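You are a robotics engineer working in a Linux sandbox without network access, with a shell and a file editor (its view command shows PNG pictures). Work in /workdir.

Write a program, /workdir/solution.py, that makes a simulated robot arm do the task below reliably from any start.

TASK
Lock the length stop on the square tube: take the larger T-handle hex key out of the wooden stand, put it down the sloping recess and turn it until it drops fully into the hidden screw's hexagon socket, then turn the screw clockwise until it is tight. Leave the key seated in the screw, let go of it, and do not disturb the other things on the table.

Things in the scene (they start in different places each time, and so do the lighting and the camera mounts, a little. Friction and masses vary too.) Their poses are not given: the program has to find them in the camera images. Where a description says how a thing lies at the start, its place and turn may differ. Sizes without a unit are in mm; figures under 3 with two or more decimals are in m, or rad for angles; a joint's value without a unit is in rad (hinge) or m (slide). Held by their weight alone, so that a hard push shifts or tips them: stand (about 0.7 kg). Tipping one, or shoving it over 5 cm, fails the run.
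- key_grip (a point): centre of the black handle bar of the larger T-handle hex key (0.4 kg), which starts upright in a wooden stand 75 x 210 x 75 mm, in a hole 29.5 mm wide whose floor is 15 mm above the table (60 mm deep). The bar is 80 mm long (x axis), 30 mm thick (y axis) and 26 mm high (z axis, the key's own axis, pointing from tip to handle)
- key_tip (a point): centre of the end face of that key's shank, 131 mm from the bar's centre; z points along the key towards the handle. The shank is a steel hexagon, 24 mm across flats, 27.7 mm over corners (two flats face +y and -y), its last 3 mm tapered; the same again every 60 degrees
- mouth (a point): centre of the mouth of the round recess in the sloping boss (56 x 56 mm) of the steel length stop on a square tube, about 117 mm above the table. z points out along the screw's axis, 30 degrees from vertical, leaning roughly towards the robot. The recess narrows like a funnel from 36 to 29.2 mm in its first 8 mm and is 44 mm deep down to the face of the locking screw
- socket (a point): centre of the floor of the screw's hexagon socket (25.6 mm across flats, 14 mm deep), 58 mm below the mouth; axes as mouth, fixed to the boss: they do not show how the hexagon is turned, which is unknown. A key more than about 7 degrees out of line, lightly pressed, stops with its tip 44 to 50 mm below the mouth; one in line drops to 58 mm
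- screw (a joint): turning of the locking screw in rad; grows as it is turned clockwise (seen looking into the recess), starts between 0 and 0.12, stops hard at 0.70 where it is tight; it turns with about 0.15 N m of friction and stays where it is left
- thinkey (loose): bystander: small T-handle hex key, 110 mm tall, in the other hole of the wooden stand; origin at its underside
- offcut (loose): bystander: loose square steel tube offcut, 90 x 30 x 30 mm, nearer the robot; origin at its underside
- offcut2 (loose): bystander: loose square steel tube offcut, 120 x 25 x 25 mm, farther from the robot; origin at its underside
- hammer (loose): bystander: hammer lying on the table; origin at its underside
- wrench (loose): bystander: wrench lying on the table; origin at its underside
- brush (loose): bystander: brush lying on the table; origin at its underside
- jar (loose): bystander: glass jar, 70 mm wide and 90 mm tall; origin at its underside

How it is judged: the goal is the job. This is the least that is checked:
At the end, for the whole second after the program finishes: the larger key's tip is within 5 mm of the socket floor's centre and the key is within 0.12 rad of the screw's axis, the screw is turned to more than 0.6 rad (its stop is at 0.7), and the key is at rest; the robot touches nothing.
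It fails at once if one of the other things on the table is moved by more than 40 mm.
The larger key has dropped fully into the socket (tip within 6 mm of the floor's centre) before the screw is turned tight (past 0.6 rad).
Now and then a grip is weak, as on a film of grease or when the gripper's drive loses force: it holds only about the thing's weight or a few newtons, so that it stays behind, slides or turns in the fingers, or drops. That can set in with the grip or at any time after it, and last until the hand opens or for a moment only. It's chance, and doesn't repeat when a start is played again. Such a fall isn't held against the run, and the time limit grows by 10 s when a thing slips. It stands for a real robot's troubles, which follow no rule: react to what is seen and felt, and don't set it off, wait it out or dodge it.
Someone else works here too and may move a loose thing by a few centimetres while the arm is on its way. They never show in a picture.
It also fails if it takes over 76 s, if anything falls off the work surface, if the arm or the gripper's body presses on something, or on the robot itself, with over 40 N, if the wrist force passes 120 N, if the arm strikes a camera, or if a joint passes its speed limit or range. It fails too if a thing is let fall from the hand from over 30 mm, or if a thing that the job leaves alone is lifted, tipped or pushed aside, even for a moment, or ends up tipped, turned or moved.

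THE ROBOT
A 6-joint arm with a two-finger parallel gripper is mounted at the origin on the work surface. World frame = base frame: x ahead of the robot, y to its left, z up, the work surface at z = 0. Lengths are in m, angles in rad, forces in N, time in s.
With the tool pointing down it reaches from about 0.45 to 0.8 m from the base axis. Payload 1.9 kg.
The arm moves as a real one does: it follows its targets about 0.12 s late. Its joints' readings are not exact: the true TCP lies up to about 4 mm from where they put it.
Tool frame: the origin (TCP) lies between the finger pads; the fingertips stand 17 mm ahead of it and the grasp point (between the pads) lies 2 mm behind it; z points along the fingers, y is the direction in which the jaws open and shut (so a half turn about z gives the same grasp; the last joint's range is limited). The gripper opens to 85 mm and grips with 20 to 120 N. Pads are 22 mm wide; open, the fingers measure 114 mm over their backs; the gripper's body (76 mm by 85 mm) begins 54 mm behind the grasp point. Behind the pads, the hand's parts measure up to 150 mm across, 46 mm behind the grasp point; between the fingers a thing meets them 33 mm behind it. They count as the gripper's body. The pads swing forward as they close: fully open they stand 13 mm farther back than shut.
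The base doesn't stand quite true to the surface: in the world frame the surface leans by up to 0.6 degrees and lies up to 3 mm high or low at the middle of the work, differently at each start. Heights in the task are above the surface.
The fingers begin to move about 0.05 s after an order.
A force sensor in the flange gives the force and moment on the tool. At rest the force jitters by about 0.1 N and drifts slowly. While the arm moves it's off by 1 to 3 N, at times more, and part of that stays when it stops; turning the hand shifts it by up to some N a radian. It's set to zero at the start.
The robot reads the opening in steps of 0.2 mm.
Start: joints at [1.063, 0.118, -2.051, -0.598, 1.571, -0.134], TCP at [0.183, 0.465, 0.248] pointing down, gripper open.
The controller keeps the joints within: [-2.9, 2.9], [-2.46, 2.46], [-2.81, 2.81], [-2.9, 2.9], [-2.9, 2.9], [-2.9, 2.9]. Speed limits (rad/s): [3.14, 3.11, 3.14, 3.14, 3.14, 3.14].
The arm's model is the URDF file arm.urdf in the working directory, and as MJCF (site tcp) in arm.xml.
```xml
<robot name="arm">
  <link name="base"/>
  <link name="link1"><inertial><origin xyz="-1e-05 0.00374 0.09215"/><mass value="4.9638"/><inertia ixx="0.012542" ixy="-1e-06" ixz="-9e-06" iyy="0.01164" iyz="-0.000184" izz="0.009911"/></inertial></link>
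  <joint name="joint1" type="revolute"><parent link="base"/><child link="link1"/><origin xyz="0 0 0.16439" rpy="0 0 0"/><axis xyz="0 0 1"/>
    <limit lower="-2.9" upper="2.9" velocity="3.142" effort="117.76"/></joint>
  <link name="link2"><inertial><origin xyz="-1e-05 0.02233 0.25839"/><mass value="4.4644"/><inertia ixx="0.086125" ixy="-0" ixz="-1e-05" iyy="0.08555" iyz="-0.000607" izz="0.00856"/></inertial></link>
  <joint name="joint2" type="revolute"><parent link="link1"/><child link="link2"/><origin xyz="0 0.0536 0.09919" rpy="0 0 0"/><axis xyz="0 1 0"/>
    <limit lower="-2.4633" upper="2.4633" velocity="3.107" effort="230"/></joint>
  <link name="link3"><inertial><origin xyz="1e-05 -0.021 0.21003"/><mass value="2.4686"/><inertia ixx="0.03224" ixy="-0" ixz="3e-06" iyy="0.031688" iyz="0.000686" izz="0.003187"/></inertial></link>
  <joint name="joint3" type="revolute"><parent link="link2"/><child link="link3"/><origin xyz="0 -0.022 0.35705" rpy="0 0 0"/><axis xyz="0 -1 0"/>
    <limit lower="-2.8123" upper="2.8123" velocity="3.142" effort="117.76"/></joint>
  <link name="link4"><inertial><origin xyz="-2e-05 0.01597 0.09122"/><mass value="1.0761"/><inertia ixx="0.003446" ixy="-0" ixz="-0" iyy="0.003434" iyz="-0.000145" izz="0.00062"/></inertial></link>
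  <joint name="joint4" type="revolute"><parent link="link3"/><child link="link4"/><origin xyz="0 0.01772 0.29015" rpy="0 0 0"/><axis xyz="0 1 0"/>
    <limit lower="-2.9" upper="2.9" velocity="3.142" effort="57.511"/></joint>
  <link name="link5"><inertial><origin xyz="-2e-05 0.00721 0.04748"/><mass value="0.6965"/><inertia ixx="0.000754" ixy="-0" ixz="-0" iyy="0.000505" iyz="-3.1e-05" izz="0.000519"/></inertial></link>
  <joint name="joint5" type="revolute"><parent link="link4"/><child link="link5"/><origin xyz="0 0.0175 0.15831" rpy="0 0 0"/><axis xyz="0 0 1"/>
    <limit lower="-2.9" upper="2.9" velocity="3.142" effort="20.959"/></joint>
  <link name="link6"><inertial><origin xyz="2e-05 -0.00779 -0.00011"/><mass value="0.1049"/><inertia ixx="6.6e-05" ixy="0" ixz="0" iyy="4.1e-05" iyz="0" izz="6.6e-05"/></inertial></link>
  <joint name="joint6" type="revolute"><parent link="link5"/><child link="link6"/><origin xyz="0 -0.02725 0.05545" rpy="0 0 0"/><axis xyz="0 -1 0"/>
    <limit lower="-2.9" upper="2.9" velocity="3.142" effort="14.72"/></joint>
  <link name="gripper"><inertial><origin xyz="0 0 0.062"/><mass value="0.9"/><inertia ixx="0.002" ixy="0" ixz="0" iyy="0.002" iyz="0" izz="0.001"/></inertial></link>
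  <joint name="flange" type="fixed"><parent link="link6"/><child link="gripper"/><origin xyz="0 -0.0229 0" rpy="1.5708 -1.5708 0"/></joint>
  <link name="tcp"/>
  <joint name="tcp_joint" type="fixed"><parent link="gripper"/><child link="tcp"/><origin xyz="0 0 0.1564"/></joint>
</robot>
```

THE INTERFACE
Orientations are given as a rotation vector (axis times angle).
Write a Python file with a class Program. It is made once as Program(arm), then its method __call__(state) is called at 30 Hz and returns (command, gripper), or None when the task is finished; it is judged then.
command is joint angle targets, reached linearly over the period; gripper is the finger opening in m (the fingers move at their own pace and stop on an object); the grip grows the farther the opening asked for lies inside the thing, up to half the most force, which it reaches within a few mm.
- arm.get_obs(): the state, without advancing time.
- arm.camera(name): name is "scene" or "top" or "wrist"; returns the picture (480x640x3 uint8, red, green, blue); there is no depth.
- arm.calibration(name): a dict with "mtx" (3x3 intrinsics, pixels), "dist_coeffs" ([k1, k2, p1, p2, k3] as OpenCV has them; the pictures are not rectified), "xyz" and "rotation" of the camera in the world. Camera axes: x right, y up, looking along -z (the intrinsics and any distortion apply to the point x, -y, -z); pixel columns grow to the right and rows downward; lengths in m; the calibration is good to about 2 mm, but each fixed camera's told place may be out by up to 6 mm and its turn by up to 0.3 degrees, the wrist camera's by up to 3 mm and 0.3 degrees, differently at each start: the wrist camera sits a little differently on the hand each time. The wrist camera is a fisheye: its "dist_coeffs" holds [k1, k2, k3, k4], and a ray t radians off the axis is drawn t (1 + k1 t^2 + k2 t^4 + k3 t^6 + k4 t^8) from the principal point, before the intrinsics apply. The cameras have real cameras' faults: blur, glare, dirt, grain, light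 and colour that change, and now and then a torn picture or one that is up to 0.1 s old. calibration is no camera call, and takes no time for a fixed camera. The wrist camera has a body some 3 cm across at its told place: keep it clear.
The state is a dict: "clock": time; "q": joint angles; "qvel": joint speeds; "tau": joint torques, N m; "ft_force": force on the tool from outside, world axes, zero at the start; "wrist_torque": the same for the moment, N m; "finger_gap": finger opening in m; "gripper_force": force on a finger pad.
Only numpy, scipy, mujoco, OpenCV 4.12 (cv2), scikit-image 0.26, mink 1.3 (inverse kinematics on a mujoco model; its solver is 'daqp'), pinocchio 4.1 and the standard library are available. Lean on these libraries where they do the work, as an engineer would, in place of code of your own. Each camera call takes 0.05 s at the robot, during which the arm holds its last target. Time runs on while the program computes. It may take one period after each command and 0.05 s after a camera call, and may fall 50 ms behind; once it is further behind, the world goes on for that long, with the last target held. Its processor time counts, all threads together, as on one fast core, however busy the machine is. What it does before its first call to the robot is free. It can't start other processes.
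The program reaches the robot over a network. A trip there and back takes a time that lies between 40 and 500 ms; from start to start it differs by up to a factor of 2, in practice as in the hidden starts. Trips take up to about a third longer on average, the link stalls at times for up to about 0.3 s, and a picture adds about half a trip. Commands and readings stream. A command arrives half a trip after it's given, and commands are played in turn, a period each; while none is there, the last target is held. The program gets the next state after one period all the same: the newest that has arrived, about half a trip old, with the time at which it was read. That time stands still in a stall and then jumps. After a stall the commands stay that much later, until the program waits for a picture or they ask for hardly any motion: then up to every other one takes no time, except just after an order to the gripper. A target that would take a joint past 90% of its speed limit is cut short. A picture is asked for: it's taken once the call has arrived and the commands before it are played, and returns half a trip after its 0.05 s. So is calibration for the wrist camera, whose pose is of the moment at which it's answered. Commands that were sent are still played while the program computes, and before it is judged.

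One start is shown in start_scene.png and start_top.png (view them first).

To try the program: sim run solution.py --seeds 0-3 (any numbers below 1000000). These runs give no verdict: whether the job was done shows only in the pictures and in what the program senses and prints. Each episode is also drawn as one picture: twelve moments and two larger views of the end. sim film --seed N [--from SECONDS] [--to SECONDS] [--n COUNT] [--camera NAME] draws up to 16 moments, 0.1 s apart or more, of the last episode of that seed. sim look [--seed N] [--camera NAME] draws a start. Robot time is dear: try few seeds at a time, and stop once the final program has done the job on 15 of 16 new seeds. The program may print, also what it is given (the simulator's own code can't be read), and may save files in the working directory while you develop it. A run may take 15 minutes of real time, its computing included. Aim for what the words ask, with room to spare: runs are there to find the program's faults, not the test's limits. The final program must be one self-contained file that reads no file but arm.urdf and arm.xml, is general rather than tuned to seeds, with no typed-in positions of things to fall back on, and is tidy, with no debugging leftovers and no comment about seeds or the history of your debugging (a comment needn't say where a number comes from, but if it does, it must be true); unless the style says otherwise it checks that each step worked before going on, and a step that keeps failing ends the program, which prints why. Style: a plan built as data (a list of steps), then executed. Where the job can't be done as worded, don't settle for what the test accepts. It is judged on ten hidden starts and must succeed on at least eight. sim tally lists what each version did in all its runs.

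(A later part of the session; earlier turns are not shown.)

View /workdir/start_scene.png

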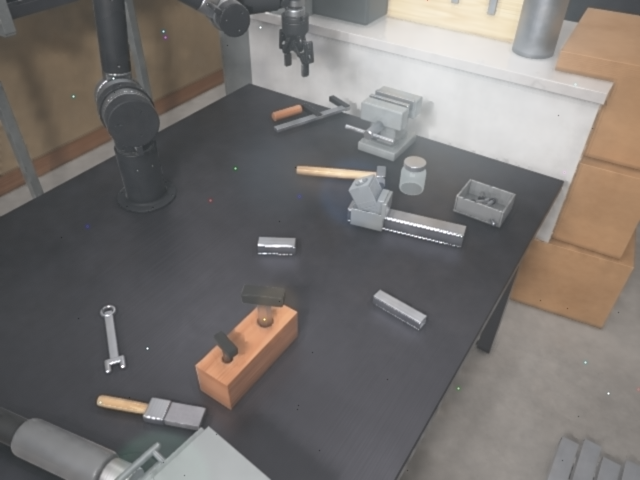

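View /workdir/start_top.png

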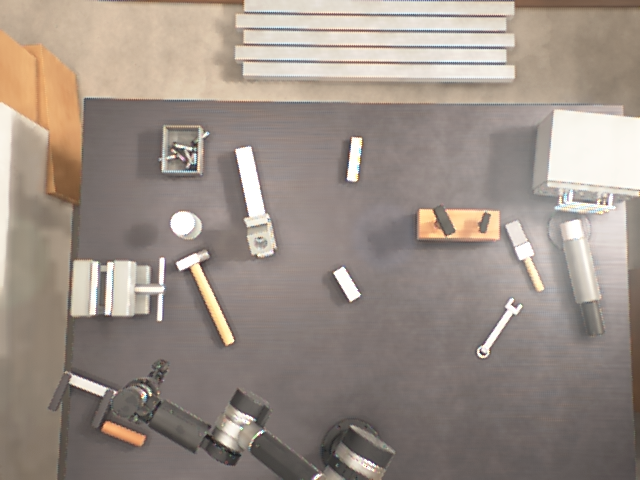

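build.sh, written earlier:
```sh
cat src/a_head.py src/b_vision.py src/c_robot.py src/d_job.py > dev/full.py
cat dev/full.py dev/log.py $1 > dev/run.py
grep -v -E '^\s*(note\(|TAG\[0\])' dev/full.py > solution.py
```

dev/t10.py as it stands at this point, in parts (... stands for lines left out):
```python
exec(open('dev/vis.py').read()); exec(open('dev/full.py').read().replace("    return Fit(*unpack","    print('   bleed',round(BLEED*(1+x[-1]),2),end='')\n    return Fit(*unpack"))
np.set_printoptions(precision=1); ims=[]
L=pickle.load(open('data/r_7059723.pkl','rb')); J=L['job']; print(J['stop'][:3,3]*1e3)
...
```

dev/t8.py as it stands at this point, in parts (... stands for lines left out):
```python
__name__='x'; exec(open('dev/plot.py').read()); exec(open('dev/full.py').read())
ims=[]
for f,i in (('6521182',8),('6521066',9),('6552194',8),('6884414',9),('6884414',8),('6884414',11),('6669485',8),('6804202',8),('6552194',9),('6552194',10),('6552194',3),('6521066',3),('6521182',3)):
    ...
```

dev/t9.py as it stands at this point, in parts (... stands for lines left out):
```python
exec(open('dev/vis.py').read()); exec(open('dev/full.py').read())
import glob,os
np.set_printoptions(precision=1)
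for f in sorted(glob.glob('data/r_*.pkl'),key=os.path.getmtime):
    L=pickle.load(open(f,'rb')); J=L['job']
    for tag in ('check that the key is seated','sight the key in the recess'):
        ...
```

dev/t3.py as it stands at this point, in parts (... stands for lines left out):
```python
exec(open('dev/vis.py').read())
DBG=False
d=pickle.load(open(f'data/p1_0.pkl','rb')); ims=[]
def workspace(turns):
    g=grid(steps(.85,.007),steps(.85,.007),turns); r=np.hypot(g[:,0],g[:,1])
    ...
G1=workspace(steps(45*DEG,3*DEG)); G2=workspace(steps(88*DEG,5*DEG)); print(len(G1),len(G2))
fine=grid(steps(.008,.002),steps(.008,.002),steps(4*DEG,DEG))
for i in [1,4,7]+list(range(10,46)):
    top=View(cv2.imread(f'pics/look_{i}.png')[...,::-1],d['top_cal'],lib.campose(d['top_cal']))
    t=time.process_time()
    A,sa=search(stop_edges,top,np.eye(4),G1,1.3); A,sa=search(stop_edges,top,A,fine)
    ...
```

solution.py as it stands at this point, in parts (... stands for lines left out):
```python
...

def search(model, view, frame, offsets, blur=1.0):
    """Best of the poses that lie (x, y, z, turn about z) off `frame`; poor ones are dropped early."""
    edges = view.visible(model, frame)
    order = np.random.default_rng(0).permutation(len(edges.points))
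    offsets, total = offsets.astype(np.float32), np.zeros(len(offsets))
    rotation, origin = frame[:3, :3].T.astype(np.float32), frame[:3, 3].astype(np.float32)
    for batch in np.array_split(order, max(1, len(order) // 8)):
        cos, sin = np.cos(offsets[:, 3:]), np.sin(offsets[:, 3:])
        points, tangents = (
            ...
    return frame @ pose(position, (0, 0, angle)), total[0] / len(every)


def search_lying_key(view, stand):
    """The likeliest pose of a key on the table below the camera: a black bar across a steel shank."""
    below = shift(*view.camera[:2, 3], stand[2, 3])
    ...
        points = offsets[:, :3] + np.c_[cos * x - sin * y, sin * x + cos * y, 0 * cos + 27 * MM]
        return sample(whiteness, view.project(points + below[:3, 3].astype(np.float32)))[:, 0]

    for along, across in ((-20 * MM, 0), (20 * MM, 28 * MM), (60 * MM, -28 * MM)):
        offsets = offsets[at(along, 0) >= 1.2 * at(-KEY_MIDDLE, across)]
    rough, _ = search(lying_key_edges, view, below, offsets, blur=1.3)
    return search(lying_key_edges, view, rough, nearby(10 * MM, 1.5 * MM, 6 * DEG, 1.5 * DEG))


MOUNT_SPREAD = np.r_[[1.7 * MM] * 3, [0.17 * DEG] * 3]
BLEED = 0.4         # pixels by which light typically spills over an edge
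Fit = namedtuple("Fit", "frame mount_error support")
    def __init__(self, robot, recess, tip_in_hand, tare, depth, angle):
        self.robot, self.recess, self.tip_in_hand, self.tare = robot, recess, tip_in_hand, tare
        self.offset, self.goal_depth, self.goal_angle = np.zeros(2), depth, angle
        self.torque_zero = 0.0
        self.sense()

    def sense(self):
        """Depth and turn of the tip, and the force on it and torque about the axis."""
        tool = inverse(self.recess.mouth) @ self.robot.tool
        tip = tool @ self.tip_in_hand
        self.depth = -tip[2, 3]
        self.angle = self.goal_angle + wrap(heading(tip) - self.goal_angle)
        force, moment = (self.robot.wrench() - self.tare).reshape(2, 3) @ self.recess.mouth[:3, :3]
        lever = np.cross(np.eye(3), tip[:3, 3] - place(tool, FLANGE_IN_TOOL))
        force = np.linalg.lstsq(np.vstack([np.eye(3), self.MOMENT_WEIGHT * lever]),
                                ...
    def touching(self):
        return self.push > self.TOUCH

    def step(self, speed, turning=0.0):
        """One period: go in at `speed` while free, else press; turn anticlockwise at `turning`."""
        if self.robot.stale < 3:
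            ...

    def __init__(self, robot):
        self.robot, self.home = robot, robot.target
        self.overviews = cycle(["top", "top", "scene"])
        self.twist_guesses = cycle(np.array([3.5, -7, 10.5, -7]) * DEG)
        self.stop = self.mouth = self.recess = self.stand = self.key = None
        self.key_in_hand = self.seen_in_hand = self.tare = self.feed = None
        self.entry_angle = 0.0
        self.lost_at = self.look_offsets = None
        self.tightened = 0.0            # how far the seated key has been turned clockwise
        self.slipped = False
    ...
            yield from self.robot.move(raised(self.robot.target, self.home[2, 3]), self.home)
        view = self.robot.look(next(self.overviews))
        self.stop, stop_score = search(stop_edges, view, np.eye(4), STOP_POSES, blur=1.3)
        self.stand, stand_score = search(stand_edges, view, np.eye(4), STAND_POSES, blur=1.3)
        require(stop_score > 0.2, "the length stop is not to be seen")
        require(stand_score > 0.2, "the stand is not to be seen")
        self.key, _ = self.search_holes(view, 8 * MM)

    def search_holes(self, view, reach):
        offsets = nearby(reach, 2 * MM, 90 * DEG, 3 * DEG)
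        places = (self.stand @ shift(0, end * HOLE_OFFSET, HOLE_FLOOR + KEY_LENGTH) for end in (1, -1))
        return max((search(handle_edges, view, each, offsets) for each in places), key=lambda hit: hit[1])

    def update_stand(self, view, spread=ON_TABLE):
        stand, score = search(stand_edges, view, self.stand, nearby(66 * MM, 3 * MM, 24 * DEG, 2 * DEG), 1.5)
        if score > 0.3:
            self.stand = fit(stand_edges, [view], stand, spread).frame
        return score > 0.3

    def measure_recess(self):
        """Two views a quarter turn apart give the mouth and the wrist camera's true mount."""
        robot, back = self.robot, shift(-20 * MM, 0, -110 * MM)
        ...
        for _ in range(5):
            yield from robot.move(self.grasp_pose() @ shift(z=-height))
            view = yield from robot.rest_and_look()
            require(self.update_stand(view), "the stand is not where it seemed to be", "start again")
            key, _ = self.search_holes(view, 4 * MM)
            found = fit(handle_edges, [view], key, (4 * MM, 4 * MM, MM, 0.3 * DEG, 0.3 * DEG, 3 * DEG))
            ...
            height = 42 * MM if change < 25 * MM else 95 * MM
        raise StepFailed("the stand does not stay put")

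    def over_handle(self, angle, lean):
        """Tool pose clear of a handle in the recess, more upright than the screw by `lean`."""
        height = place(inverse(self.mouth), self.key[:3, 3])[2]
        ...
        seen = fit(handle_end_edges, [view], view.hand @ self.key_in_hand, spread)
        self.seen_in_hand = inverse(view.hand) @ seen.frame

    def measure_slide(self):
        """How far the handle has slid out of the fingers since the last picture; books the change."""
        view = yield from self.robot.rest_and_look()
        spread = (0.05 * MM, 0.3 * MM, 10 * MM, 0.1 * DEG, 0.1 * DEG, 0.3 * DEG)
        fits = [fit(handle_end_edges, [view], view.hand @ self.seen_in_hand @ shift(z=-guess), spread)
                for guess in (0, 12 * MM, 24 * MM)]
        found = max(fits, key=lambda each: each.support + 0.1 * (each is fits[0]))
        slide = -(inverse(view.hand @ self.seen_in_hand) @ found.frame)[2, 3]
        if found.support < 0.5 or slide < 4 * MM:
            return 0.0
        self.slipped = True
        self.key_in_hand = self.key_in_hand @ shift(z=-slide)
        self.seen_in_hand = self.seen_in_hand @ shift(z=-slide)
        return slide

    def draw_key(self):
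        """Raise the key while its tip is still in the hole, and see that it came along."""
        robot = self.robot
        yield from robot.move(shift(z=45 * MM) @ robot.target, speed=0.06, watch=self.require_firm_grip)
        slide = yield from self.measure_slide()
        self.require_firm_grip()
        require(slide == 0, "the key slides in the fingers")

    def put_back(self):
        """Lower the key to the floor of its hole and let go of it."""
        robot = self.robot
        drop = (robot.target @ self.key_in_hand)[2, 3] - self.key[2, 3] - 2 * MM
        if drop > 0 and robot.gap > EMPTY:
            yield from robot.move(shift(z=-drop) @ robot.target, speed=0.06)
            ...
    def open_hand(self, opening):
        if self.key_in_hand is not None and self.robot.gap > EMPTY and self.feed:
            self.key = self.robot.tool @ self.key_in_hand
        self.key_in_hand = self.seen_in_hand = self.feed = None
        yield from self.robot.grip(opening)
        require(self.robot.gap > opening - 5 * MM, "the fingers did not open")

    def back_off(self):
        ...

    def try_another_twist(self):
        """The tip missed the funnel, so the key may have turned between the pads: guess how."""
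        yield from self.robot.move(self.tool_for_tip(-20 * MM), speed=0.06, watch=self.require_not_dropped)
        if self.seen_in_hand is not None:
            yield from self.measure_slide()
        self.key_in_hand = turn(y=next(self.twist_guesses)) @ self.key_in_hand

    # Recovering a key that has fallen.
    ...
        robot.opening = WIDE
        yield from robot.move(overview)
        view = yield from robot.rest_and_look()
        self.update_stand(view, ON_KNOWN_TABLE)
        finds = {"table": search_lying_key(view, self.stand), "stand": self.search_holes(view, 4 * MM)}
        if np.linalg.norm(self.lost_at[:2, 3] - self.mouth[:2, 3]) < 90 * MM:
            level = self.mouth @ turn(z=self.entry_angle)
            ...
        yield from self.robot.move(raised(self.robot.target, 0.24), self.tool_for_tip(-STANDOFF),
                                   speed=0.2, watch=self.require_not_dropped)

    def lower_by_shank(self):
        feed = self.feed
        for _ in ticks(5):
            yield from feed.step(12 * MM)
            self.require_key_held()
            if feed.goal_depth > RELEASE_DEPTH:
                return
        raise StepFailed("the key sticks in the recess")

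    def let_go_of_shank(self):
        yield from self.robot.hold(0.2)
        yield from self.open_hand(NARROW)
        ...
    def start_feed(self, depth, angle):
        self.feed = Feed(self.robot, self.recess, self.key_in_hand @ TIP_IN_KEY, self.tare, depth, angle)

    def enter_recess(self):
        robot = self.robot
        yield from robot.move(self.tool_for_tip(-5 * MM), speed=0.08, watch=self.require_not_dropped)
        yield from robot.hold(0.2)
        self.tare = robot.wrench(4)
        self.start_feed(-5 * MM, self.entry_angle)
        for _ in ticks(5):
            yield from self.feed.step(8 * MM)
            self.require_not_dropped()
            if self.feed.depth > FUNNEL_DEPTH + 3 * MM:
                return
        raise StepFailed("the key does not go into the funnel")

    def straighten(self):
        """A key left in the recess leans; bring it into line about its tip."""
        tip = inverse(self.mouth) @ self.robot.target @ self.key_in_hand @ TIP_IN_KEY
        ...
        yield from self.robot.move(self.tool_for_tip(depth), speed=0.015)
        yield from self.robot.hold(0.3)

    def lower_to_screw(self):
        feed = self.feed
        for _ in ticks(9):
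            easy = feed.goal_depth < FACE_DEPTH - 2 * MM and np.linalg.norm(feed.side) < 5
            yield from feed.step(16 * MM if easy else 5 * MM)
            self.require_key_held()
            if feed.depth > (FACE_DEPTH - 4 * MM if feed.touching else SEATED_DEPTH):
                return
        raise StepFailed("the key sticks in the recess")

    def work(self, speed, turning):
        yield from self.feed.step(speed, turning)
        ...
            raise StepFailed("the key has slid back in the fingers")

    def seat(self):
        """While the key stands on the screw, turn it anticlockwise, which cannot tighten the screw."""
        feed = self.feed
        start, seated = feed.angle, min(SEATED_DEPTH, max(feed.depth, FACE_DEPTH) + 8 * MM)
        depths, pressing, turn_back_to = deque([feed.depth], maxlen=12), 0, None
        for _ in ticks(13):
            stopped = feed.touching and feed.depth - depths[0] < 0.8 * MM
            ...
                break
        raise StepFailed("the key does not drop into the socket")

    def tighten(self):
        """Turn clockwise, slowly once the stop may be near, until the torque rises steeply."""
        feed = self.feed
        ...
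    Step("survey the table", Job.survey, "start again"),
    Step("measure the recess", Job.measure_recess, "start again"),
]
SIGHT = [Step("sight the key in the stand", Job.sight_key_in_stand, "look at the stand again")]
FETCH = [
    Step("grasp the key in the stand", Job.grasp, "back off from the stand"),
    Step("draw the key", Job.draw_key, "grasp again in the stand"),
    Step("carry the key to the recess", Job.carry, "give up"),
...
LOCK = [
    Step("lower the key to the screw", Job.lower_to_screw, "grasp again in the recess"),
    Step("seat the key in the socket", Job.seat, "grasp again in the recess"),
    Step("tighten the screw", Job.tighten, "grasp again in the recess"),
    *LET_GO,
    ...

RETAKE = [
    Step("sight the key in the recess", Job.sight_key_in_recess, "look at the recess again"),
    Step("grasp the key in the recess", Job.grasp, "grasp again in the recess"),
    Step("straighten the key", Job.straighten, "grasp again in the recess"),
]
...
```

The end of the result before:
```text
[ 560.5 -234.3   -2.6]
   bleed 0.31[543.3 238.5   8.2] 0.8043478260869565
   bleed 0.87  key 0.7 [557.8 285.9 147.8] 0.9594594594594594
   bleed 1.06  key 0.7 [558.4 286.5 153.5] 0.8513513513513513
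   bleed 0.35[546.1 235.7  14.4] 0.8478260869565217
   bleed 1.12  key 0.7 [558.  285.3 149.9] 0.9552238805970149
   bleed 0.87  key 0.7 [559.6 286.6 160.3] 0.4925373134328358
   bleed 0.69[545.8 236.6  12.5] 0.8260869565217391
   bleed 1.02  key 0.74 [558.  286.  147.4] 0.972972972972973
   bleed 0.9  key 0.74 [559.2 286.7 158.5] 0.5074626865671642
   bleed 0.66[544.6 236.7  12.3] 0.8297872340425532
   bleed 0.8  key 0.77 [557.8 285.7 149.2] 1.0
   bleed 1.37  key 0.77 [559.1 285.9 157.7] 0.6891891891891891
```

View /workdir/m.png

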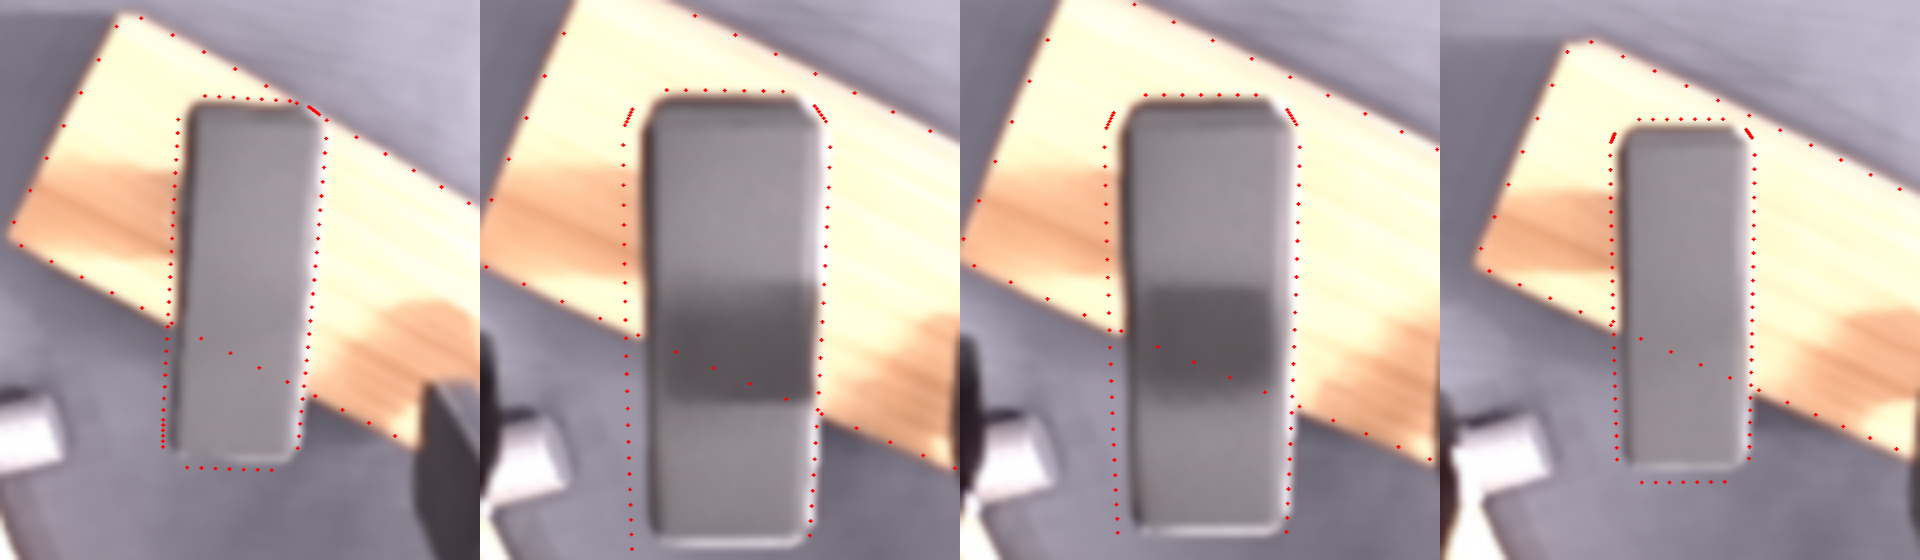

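```bash
cd /workdir; cat > dev/t11.py <<'E'
exec(open('dev/vis.py').read()); exec(open('dev/full.py').read())
import glob,os
np.set_printoptions(precision=1); rows=[]
for f in sorted(glob.glob('data/r_*.pkl'),key=os.path.getmtime):
    L=pickle.load(open(f,'rb')); J=L['job']; tags=np.array(L['tag']); q=np.array(L['q']); t=np.array(L['t'])
    if 'tighten the screw' not in tags or any('shank' in x or x=='grasp the key in the recess' for x in set(tags)): continue
    i=np.where(tags=='tighten the screw')[0][5]; floor=-(inverse(J['mouth'])@lib.fk(q[i])@FLIP@shift(z=-.126))[2,3]
    g=[v for v in L['views'] if v['tag']=='grasp the key in the stand'][-1]; truth=g['args'][3][2,3]+.005+floor-.0585
    V=[View(*v['args']) for v in L['views'] if v['tag']=='sight the key in the stand'][:2]
    K=V[1].hand@shift(z=.037)@FLIP; K=pose((*K[:2,3],.146+J['stop'][2,3]),(0,0,heading(K)))
    K,_=search(handle_edges,V[1],K,nearby(.004,.001,3*DEG,DEG))
    sp=lambda z:(.004,.004,z,.3*DEG,.3*DEG,3*DEG)
    e=[g['args'][3][2,3]+.005,K[2,3],.146]+[fit(handle_edges,vs,K,sp(z)).frame[2,3] for vs,z in ((V[:1],.003),(V[1:],.003),(V[1:],.0015),(V,.003),(V,.001))]
    rows.append((np.array(e)-truth)*1e3); print(f[7:14],round(truth*1e3,1),rows[-1])
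print('used stop flat far near near1.5 both both1'); print(np.mean(rows,0),np.std(rows,0),np.abs(rows).max(0))
E
python dev/t11.py
```

```text
4915380 144.2 [-1.9 -1.6  1.8 -2.  -2.4 -2.  -1.9 -1.9]
5161234 147.1 [ 0.  -3.2 -1.1 -1.1 -1.5 -2.4 -0.2 -2.3]
5162686 143.7 [-3.2 -3.5  2.3 -4.2  0.5 -2.4  0.5 -2.8]
5162858 144.4 [-0.7 -0.5  1.6 -0.7 -1.5 -1.2 -1.4 -0.2]
5178610 147.3 [-0.7  0.2 -1.3  2.3  0.2  0.5  1.3  0.7]
6170528 142.8 [-1.6 -1.1  3.2 -3.1 -3.4 -2.6 -2.9 -2.1]
6170826 144.4 [-0.2 -0.2  1.6  0.6 -0.4 -0.4  0.1 -0. ]
6174239 144.1 [-1.6  0.2  1.9 -0.3 -1.7 -1.2 -1.5 -0. ]
6175157 144.1 [0.9 0.6 1.9 1.4 1.  0.9 1.  0.9]
6222630 147.1 [ 0.2  0.3 -1.1 -2.1  0.1  0.1 -0.6 -0.3]
6495557 145.3 [-0.4  0.3  0.7 -1.  -1.3 -0.6 -2.1 -0.9]
7062182 142.7 [-0.5  0.4  3.3 -0.4 -0.8 -0.4 -1.4 -0.3]
7062702 146.7 [ 0.2 -2.  -0.7 -3.  -3.  -2.7 -2.8 -2.4]
7097841 143.8 [ 0.  -1.3  2.2 -3.5 -3.1 -2.4 -3.  -2.1]
7101511 145.8 [-0.3 -2.6  0.2 -0.4 -0.4 -0.8 -0.8 -1.3]
used stop flat far near near1.5 both both1
[-0.6 -0.9  1.1 -1.2 -1.2 -1.2 -1.1 -1. ] [1.  1.3 1.5 1.8 1.3 1.2 1.3 1.2] [3.2 3.5 3.3 4.2 3.4 2.7 3.  2.8]
```

```bash
cd /workdir; python - <<'E'
exec(open('dev/ed.py').read())
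between(B,"def search_lying_key","MOUNT_SPREAD =",'''def probe(view, shade, frame, offsets, point):
    """Value of `shade`, a grey image, at a point of a thing, for each of the thing's poses."""
    (x, y, z), cos, sin = point, np.cos(offsets[:, 3]), np.sin(offsets[:, 3])
    points = offsets[:, :3] + np.c_[cos * x - sin * y, sin * x + cos * y, 0 * cos + z]
    return sample(shade[..., None], view.project(place(frame, points).astype(np.float32)))[:, 0]


def search_stand(view, frame, offsets):
    """Like `search`, among the poses that put the stand's top on the colour of wood."""
    red, _, blue = cv2.split(cv2.GaussianBlur(view.image, (0, 0), 2))
    warmth = (red - blue) / (red + blue + 30)
    total = 0
    for x, y in ((22, 0), (-22, 85), (-22, -85), (22, 85), (22, -85), (-22, 0)):
        total = total + probe(view, warmth, frame, offsets, (x * MM, y * MM, STAND[2]))
        keep = np.argsort(-total)[:max(5000, len(total) // 3)]
        offsets, total = offsets[keep], total[keep]
    return search(stand_edges, view, frame, offsets, blur=1.4)


def search_lying_key(view, stand):
    """The likeliest pose of a key on the table below the camera: a black bar across a steel shank."""
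    below = shift(*view.camera[:2, 3], stand[2, 3])
    offsets = nearby(0.21, 5 * MM, 180 * DEG, 5 * DEG)
    offsets = offsets[np.any(np.abs(place(inverse(stand) @ below, offsets[:, :3])) > STAND / 2, axis=1)]
    whiteness = cv2.GaussianBlur(np.maximum(2 * view.image.min(axis=2) - view.image.max(axis=2), 1), (0, 0), 1)
    for along, across in ((-20 * MM, 0), (20 * MM, 28 * MM), (60 * MM, -28 * MM)):
        shank = probe(view, whiteness, below, offsets, (along, 0, 26 * MM))
        offsets = offsets[shank >= 1.2 * probe(view, whiteness, below, offsets, (-KEY_MIDDLE, across, 30 * MM))]
    beyond_tip = probe(view, view.image.mean(axis=2), below, offsets, (110 * MM, 0, 26 * MM))
    offsets = offsets[beyond_tip <= 0.85 * probe(view, view.image.mean(axis=2), below, offsets, (60 * MM, 0, 26 * MM))]
    rough, _ = search(lying_key_edges, view, below, offsets, blur=1.3)
    return search(lying_key_edges, view, rough, nearby(10 * MM, 1.5 * MM, 6 * DEG, 1.5 * DEG))


''')
sub(B,'''    beyond_tip = probe(view, view.image.mean(axis=2), below, offsets, (110 * MM, 0, 26 * MM))
    offsets = offsets[beyond_tip <= 0.85 * probe(view, view.image.mean(axis=2), below, offsets, (60 * MM, 0, 26 * MM))]
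''','')
sub(B,'''    offsets = nearby(0.21, 5 * MM, 180 * DEG, 5 * DEG)
''','''    offsets = nearby(0.21, 5 * MM, 180 * DEG, 5 * DEG)
''')
between(B,"    for along, across in ((-20","    rough, _",'''    brightness = view.image.mean(axis=2)
    tests = ((whiteness, -20 * MM, (-KEY_MIDDLE, 0)), (whiteness, 20 * MM, (-KEY_MIDDLE, 28 * MM)),
             (whiteness, 60 * MM, (-KEY_MIDDLE, -28 * MM)), (brightness, 60 * MM, (100 * MM, 0)))
    for shade, on_shank, darker in tests:       # the handle, and the table beyond the tip
        light, dark = (probe(view, shade, below, offsets, (*xy, 27 * MM)) for xy in ((on_shank, 0), darker))
        offsets = offsets[light >= 1.15 * dark]
''')
sub(B,"    edges = view.visible(model, frame)\n    order","    if not len(offsets):\n        return frame, 0.0\n    edges = view.visible(model, frame)\n    order")
sub(B,"np.array_split(order, max(1, len(order) // 8))","np.array_split(order, max(1, len(order) // 8))")
sub(D,'cycle(["top", "top", "scene"])','cycle(["top", "scene"])')
sub(D,"search(stand_edges, view, np.eye(4), STAND_POSES, blur=1.3)","search_stand(view, np.eye(4), STAND_POSES)")
sub(D,"self.key, _ = self.search_holes(view, 8 * MM)","self.key, _ = self.search_holes(view)")
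sub(D,"def search_holes(self, view, reach):\n        offsets = nearby(reach, 2 * MM,","def search_holes(self, view):\n        offsets = nearby(8 * MM, 2 * MM,")
sub(D,'"stand": self.search_holes(view, 4 * MM)','"stand": self.search_holes(view)')
between(D,"    def update_stand","    def measure_recess",'''    def update_stand(self, view):
        stand, score = search_stand(view, self.stand, nearby(75 * MM, 3 * MM, 26 * DEG, 2 * DEG))
        note('stand',score,(inverse(self.stand)@stand)[:2,3]*1e3)
        if score > 0.25:
            self.stand = stand
        return score > 0.25

''')
sub(D,"self.update_stand(view, ON_KNOWN_TABLE)","self.update_stand(view)")
between(D,"            require(self.update_stand(view)","    def over_handle",'''            self.stand[2, 3] = self.stop[2, 3]
            require(self.update_stand(view), "the stand is not where it seemed to be", "start again")
            key, _ = self.search_holes(view)
            found = fit(handle_edges, [view], key, (4 * MM, 4 * MM, 2 * MM, 0.3 * DEG, 0.3 * DEG, 3 * DEG))
            note('key',_,found.support,(inverse(self.stand)@found.frame)[:3,3]*1e3,found.frame[:3,3]*1e3)
            require(found.support > 0.55, "the key is not to be seen in the stand")
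            change, self.key = np.linalg.norm(found.frame[:2, 3] - self.key[:2, 3]), found.frame
            self.stand[2, 3] = self.key[2, 3] - HOLE_FLOOR - KEY_LENGTH
            if height < 50 * MM and change < 5 * MM:
                return
            height = 42 * MM if change < 25 * MM else 95 * MM
        raise StepFailed("the stand does not stay put")

''')
between(D,"    def measure_slide(self):","    def put_back",'''    def measure_slide(self):
        """How far the handle seems to have slid out of the fingers since they closed."""
        view = yield from self.robot.rest_and_look()
        spread = (0.05 * MM, 0.3 * MM, 10 * MM, 0.1 * DEG, 0.1 * DEG, 0.3 * DEG)
        fits = [fit(handle_end_edges, [view], view.hand @ self.seen_in_hand @ shift(z=-guess), spread)
                for guess in (0, 12 * MM, 24 * MM)]
        found = max(fits, key=lambda each: each.support + 0.1 * (each is fits[0]))
        slide = -(inverse(view.hand @ self.seen_in_hand) @ found.frame)[2, 3]
        note('slide',slide*1e3,np.array([f.support for f in fits]),self.robot.state['gripper_force'])
        self.slide = slide if found.support > 0.5 and slide > 4 * MM else 0.0

    def draw_key(self):
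        """Raise the key while its tip is still in the hole, and see that it came along."""
        robot = self.robot
        yield from robot.move(shift(z=45 * MM) @ robot.target, speed=0.06, watch=self.require_firm_grip)
        yield from self.measure_slide()
        self.slipped |= bool(self.slide)
        self.require_firm_grip()
        require(not self.slide, "the key slides in the fingers")

''')
sub(D,"- self.key[2, 3] - 2 * MM","- self.key[2, 3] - self.slide - 2 * MM")
sub(D,"        self.key_in_hand = self.seen_in_hand = self.feed = None\n        yield","        self.key_in_hand = self.seen_in_hand = self.feed = None\n        self.slide = 0.0\n        yield")
sub(D,"        self.entry_angle = 0.0\n","        self.slide = 0.0                # how much sooner than reckoned the tip may meet something\n        self.entry_angle = 0.0\n")
sub(D,"self.tool_for_tip(-20 * MM), speed=0.06, watch","self.tool_for_tip(-20 * MM - self.slide), speed=0.06, watch")
sub(D,"""        if self.seen_in_hand is not None:
            yield from self.measure_slide()
""","")
between(D,"    def enter_recess","    def straighten",'''    def enter_recess(self):
        robot, start = self.robot, -5 * MM - self.slide
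        yield from robot.move(self.tool_for_tip(start), speed=0.08, watch=self.require_not_dropped)
        yield from robot.hold(0.2)
        self.tare = robot.wrench(4)
        self.start_feed(start, self.entry_angle)
        while self.feed.depth < FUNNEL_DEPTH + 3 * MM:
            yield from self.feed.step(8 * MM)
            self.require_not_dropped()
            require(not self.feed.stuck, "the key does not go into the funnel")

''')
between(D,"    def lower_to_screw","    def work",'''    def lower_to_screw(self):
        feed = self.feed
        while feed.depth < (FACE_DEPTH - 4 * MM if feed.touching else SEATED_DEPTH):
            easy = feed.goal_depth + self.slide < FACE_DEPTH - 2 * MM and np.linalg.norm(feed.side) < 5
            yield from feed.step(16 * MM if easy else 5 * MM)
            self.require_key_held()
            require(not feed.stuck, "the key sticks in the recess")
        note('contact',feed.depth*1e3,feed.offset*1e3)

''')
between(D,"    def lower_by_shank","    def let_go_of_shank",'''    def lower_by_shank(self):
        while self.feed.goal_depth < RELEASE_DEPTH:
            yield from self.feed.step(12 * MM)
            self.require_key_held()
            require(not self.feed.stuck, "the key sticks in the recess")

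''')
sub(C,"        self.torque_zero = 0.0\n","        self.torque_zero = 0.0\n        self.depths = deque(maxlen=round(2.5 / PERIOD))\n")
sub(C,"        self.depth = -tip[2, 3]\n","        self.depth = -tip[2, 3]\n        self.depths.append(self.depth)\n")
sub(C,'''    def step(self, speed, turning=0.0):''','''    def progress(self, seconds):
        """How much deeper the tip has gone in that time; unbounded until so long has been watched."""
        count = round(seconds / PERIOD)
        return self.depth - self.depths[-count] if len(self.depths) >= count else np.inf

    @property
    def stuck(self):
        return self.progress(2.5) < 0.7 * MM

    def step(self, speed, turning=0.0):''')
between(D,"        depths, pressing, turn_back_to =","    def tighten",'''        pressing, turn_back_to = 0, None
        for _ in ticks(13):
            if feed.torque < -0.25 and turn_back_to is None:    # the socket has caught the key
                turn_back_to, seated = feed.angle - 9 * DEG, min(seated, SOCKET_DEPTH - 5 * MM)
            if turn_back_to is not None and feed.goal_angle > turn_back_to:
                turning = -0.3
            elif turn_back_to is None and feed.touching and feed.depth < seated and feed.progress(0.2) < 0.4 * MM:
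                turning = 0.2
            else:
                turning = np.clip(feed.torque - np.clip(feed.torque, -0.1, 0.1), -0.2, 0.2)
            yield from self.work(5 * MM, turning)
            pressing = pressing + 1 if feed.touching and abs(feed.torque) < 0.2 and abs(turning) < 0.1 else 0
            if pressing * PERIOD > 0.4 and feed.depth > seated and feed.progress(0.4) < 0.5 * MM:
                note('seated',feed.depth*1e3,(feed.angle-start)/DEG,feed.offset*1e3,turn_back_to)
                return
            if feed.angle - start > 75 * DEG or (pressing * PERIOD > 1.5 and feed.stuck):
                break
        raise StepFailed("the key does not drop into the socket")

''')
E
sh build.sh; python dev/t8.py; for s in $(seq 0 17); do sim look --seed $s --camera scene; done | tail -1
cat > dev/t12.py <<'E'
exec(open('dev/vis.py').read()); exec(open('dev/full.py').read())
import glob,os
d=pickle.load(open(f'data/p1_0.pkl','rb')); seen=set(); V=[]
for f in sorted(glob.glob('data/r_*.pkl'),key=os.path.getmtime):
    v=pickle.load(open(f,'rb'))['views'][0]['args']; k=tuple(v[2][:3,3].round(4))
    if k not in seen: seen.add(k); V.append(View(*v))
V+=[View(cv2.imread(f'pics/look_{i}.png')[...,::-1],d['top_cal'],lib.campose(d['top_cal'])) for i in range(38,46)]
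S=[View(cv2.imread(f'pics/look_{i}.png')[...,::-1],d['scene_cal'],lib.campose(d['scene_cal'])) for i in range(46,64)]
for name,W,size,n in (('m.png',V,(320,190),6),('m2.png',S,(400,330),5)):
    ims=[]; out=[]
    for v in W:
        t=time.process_time(); A,sa=search(stop_edges,v,np.eye(4),STOP_POSES,1.3); B,sb=search_stand(v,np.eye(4),STAND_POSES)
        out.append((sa,sb,time.process_time()-t)); ims.append(draw(v,[(stop_edges,A),(stand_edges,B)],1,size,ctr=(.68,0,0)))
    print(np.round(out,2).T); cv2.imwrite(name,tile(ims,n))
E
python dev/t12.py
```

View /workdir/m.png

View /workdir/m2.png

```text
6521182 8 [ 0.5643 -0.1264 -0.0019] 76 0.69 0.87 1.0
6521066 9 [ 0.5245  0.0823 -0.0078] -60 0.77 0.62 0.95
6552194 8 [ 0.5827 -0.0278  0.0013] 89 0.66 0.77 0.92
6884414 9 [0.3906 0.126  0.0006] 2 0.56 0.86 0.98
6884414 8 [ 0.3915  0.1246 -0.0037] 2 0.72 0.71 1.08
6884414 11 [ 0.3917  0.1235 -0.0007] -4 0.42 0.99 1.0
6669485 8 [ 0.5351  0.1757 -0.0068] -49 0.69 0.77 0.97
6804202 8 [ 0.5697 -0.1089  0.0079] 76 0.63 0.74 0.97
6552194 9 [ 0.5816 -0.0241 -0.0006] 87 0.5 0.84 0.98
6552194 10 [ 0.5821 -0.0428 -0.0004] 89 0.53 0.75 0.98
6552194 3 [0.4682 0.3894 0.0002] -169 0.43 0.52 0.91
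6521066 3 [ 0.7557 -0.0407 -0.0062] 14 0.4 0.37 0.88
6521182 3 [ 0.7311  0.4462 -0.0032] 89 0.43 0.74 0.85
picture: /workdir/pics/look_63.png
[[0.8  0.53 0.76 0.77 0.8  0.62 0.66 0.71 0.73 0.38 0.68 0.75 0.79 0.81 0.72 0.78 0.7  0.78 0.81 0.75 0.72 0.8  0.76 0.78 0.63 0.81 0.77 0.75 0.83 0.75 0.69 0.82]
 [0.66 0.58 0.73 0.65 0.76 0.67 0.66 0.71 0.69 0.42 0.44 0.62 0.7  0.7  0.63 0.77 0.65 0.73 0.68 0.7  0.61 0.69 0.6  0.74 0.48 0.71 0.67 0.73 0.74 0.7  0.71 0.67]
 [0.72 0.74 0.73 0.71 0.72 0.76 0.8  0.75 0.77 0.74 0.78 0.74 0.81 0.75 0.76 0.76 0.76 0.75 0.8  0.72 0.76 0.74 0.71 0.74 0.69 0.72 0.79 0.77 0.74 0.7  0.82 0.74]]
[[0.64 0.83 0.72 0.71 0.68 0.72 0.65 0.64 0.67 0.77 0.66 0.73 0.78 0.74 0.72 0.73 0.85 0.65]
 [0.7  0.69 0.59 0.68 0.63 0.53 0.64 0.66 0.76 0.82 0.62 0.57 0.65 0.66 0.51 0.71 0.78 0.68]
 [0.59 0.76 0.74 0.75 0.84 0.77 0.77 0.73 0.74 0.74 0.71 0.71 0.72 0.74 0.72 0.73 0.75 0.74]]
```

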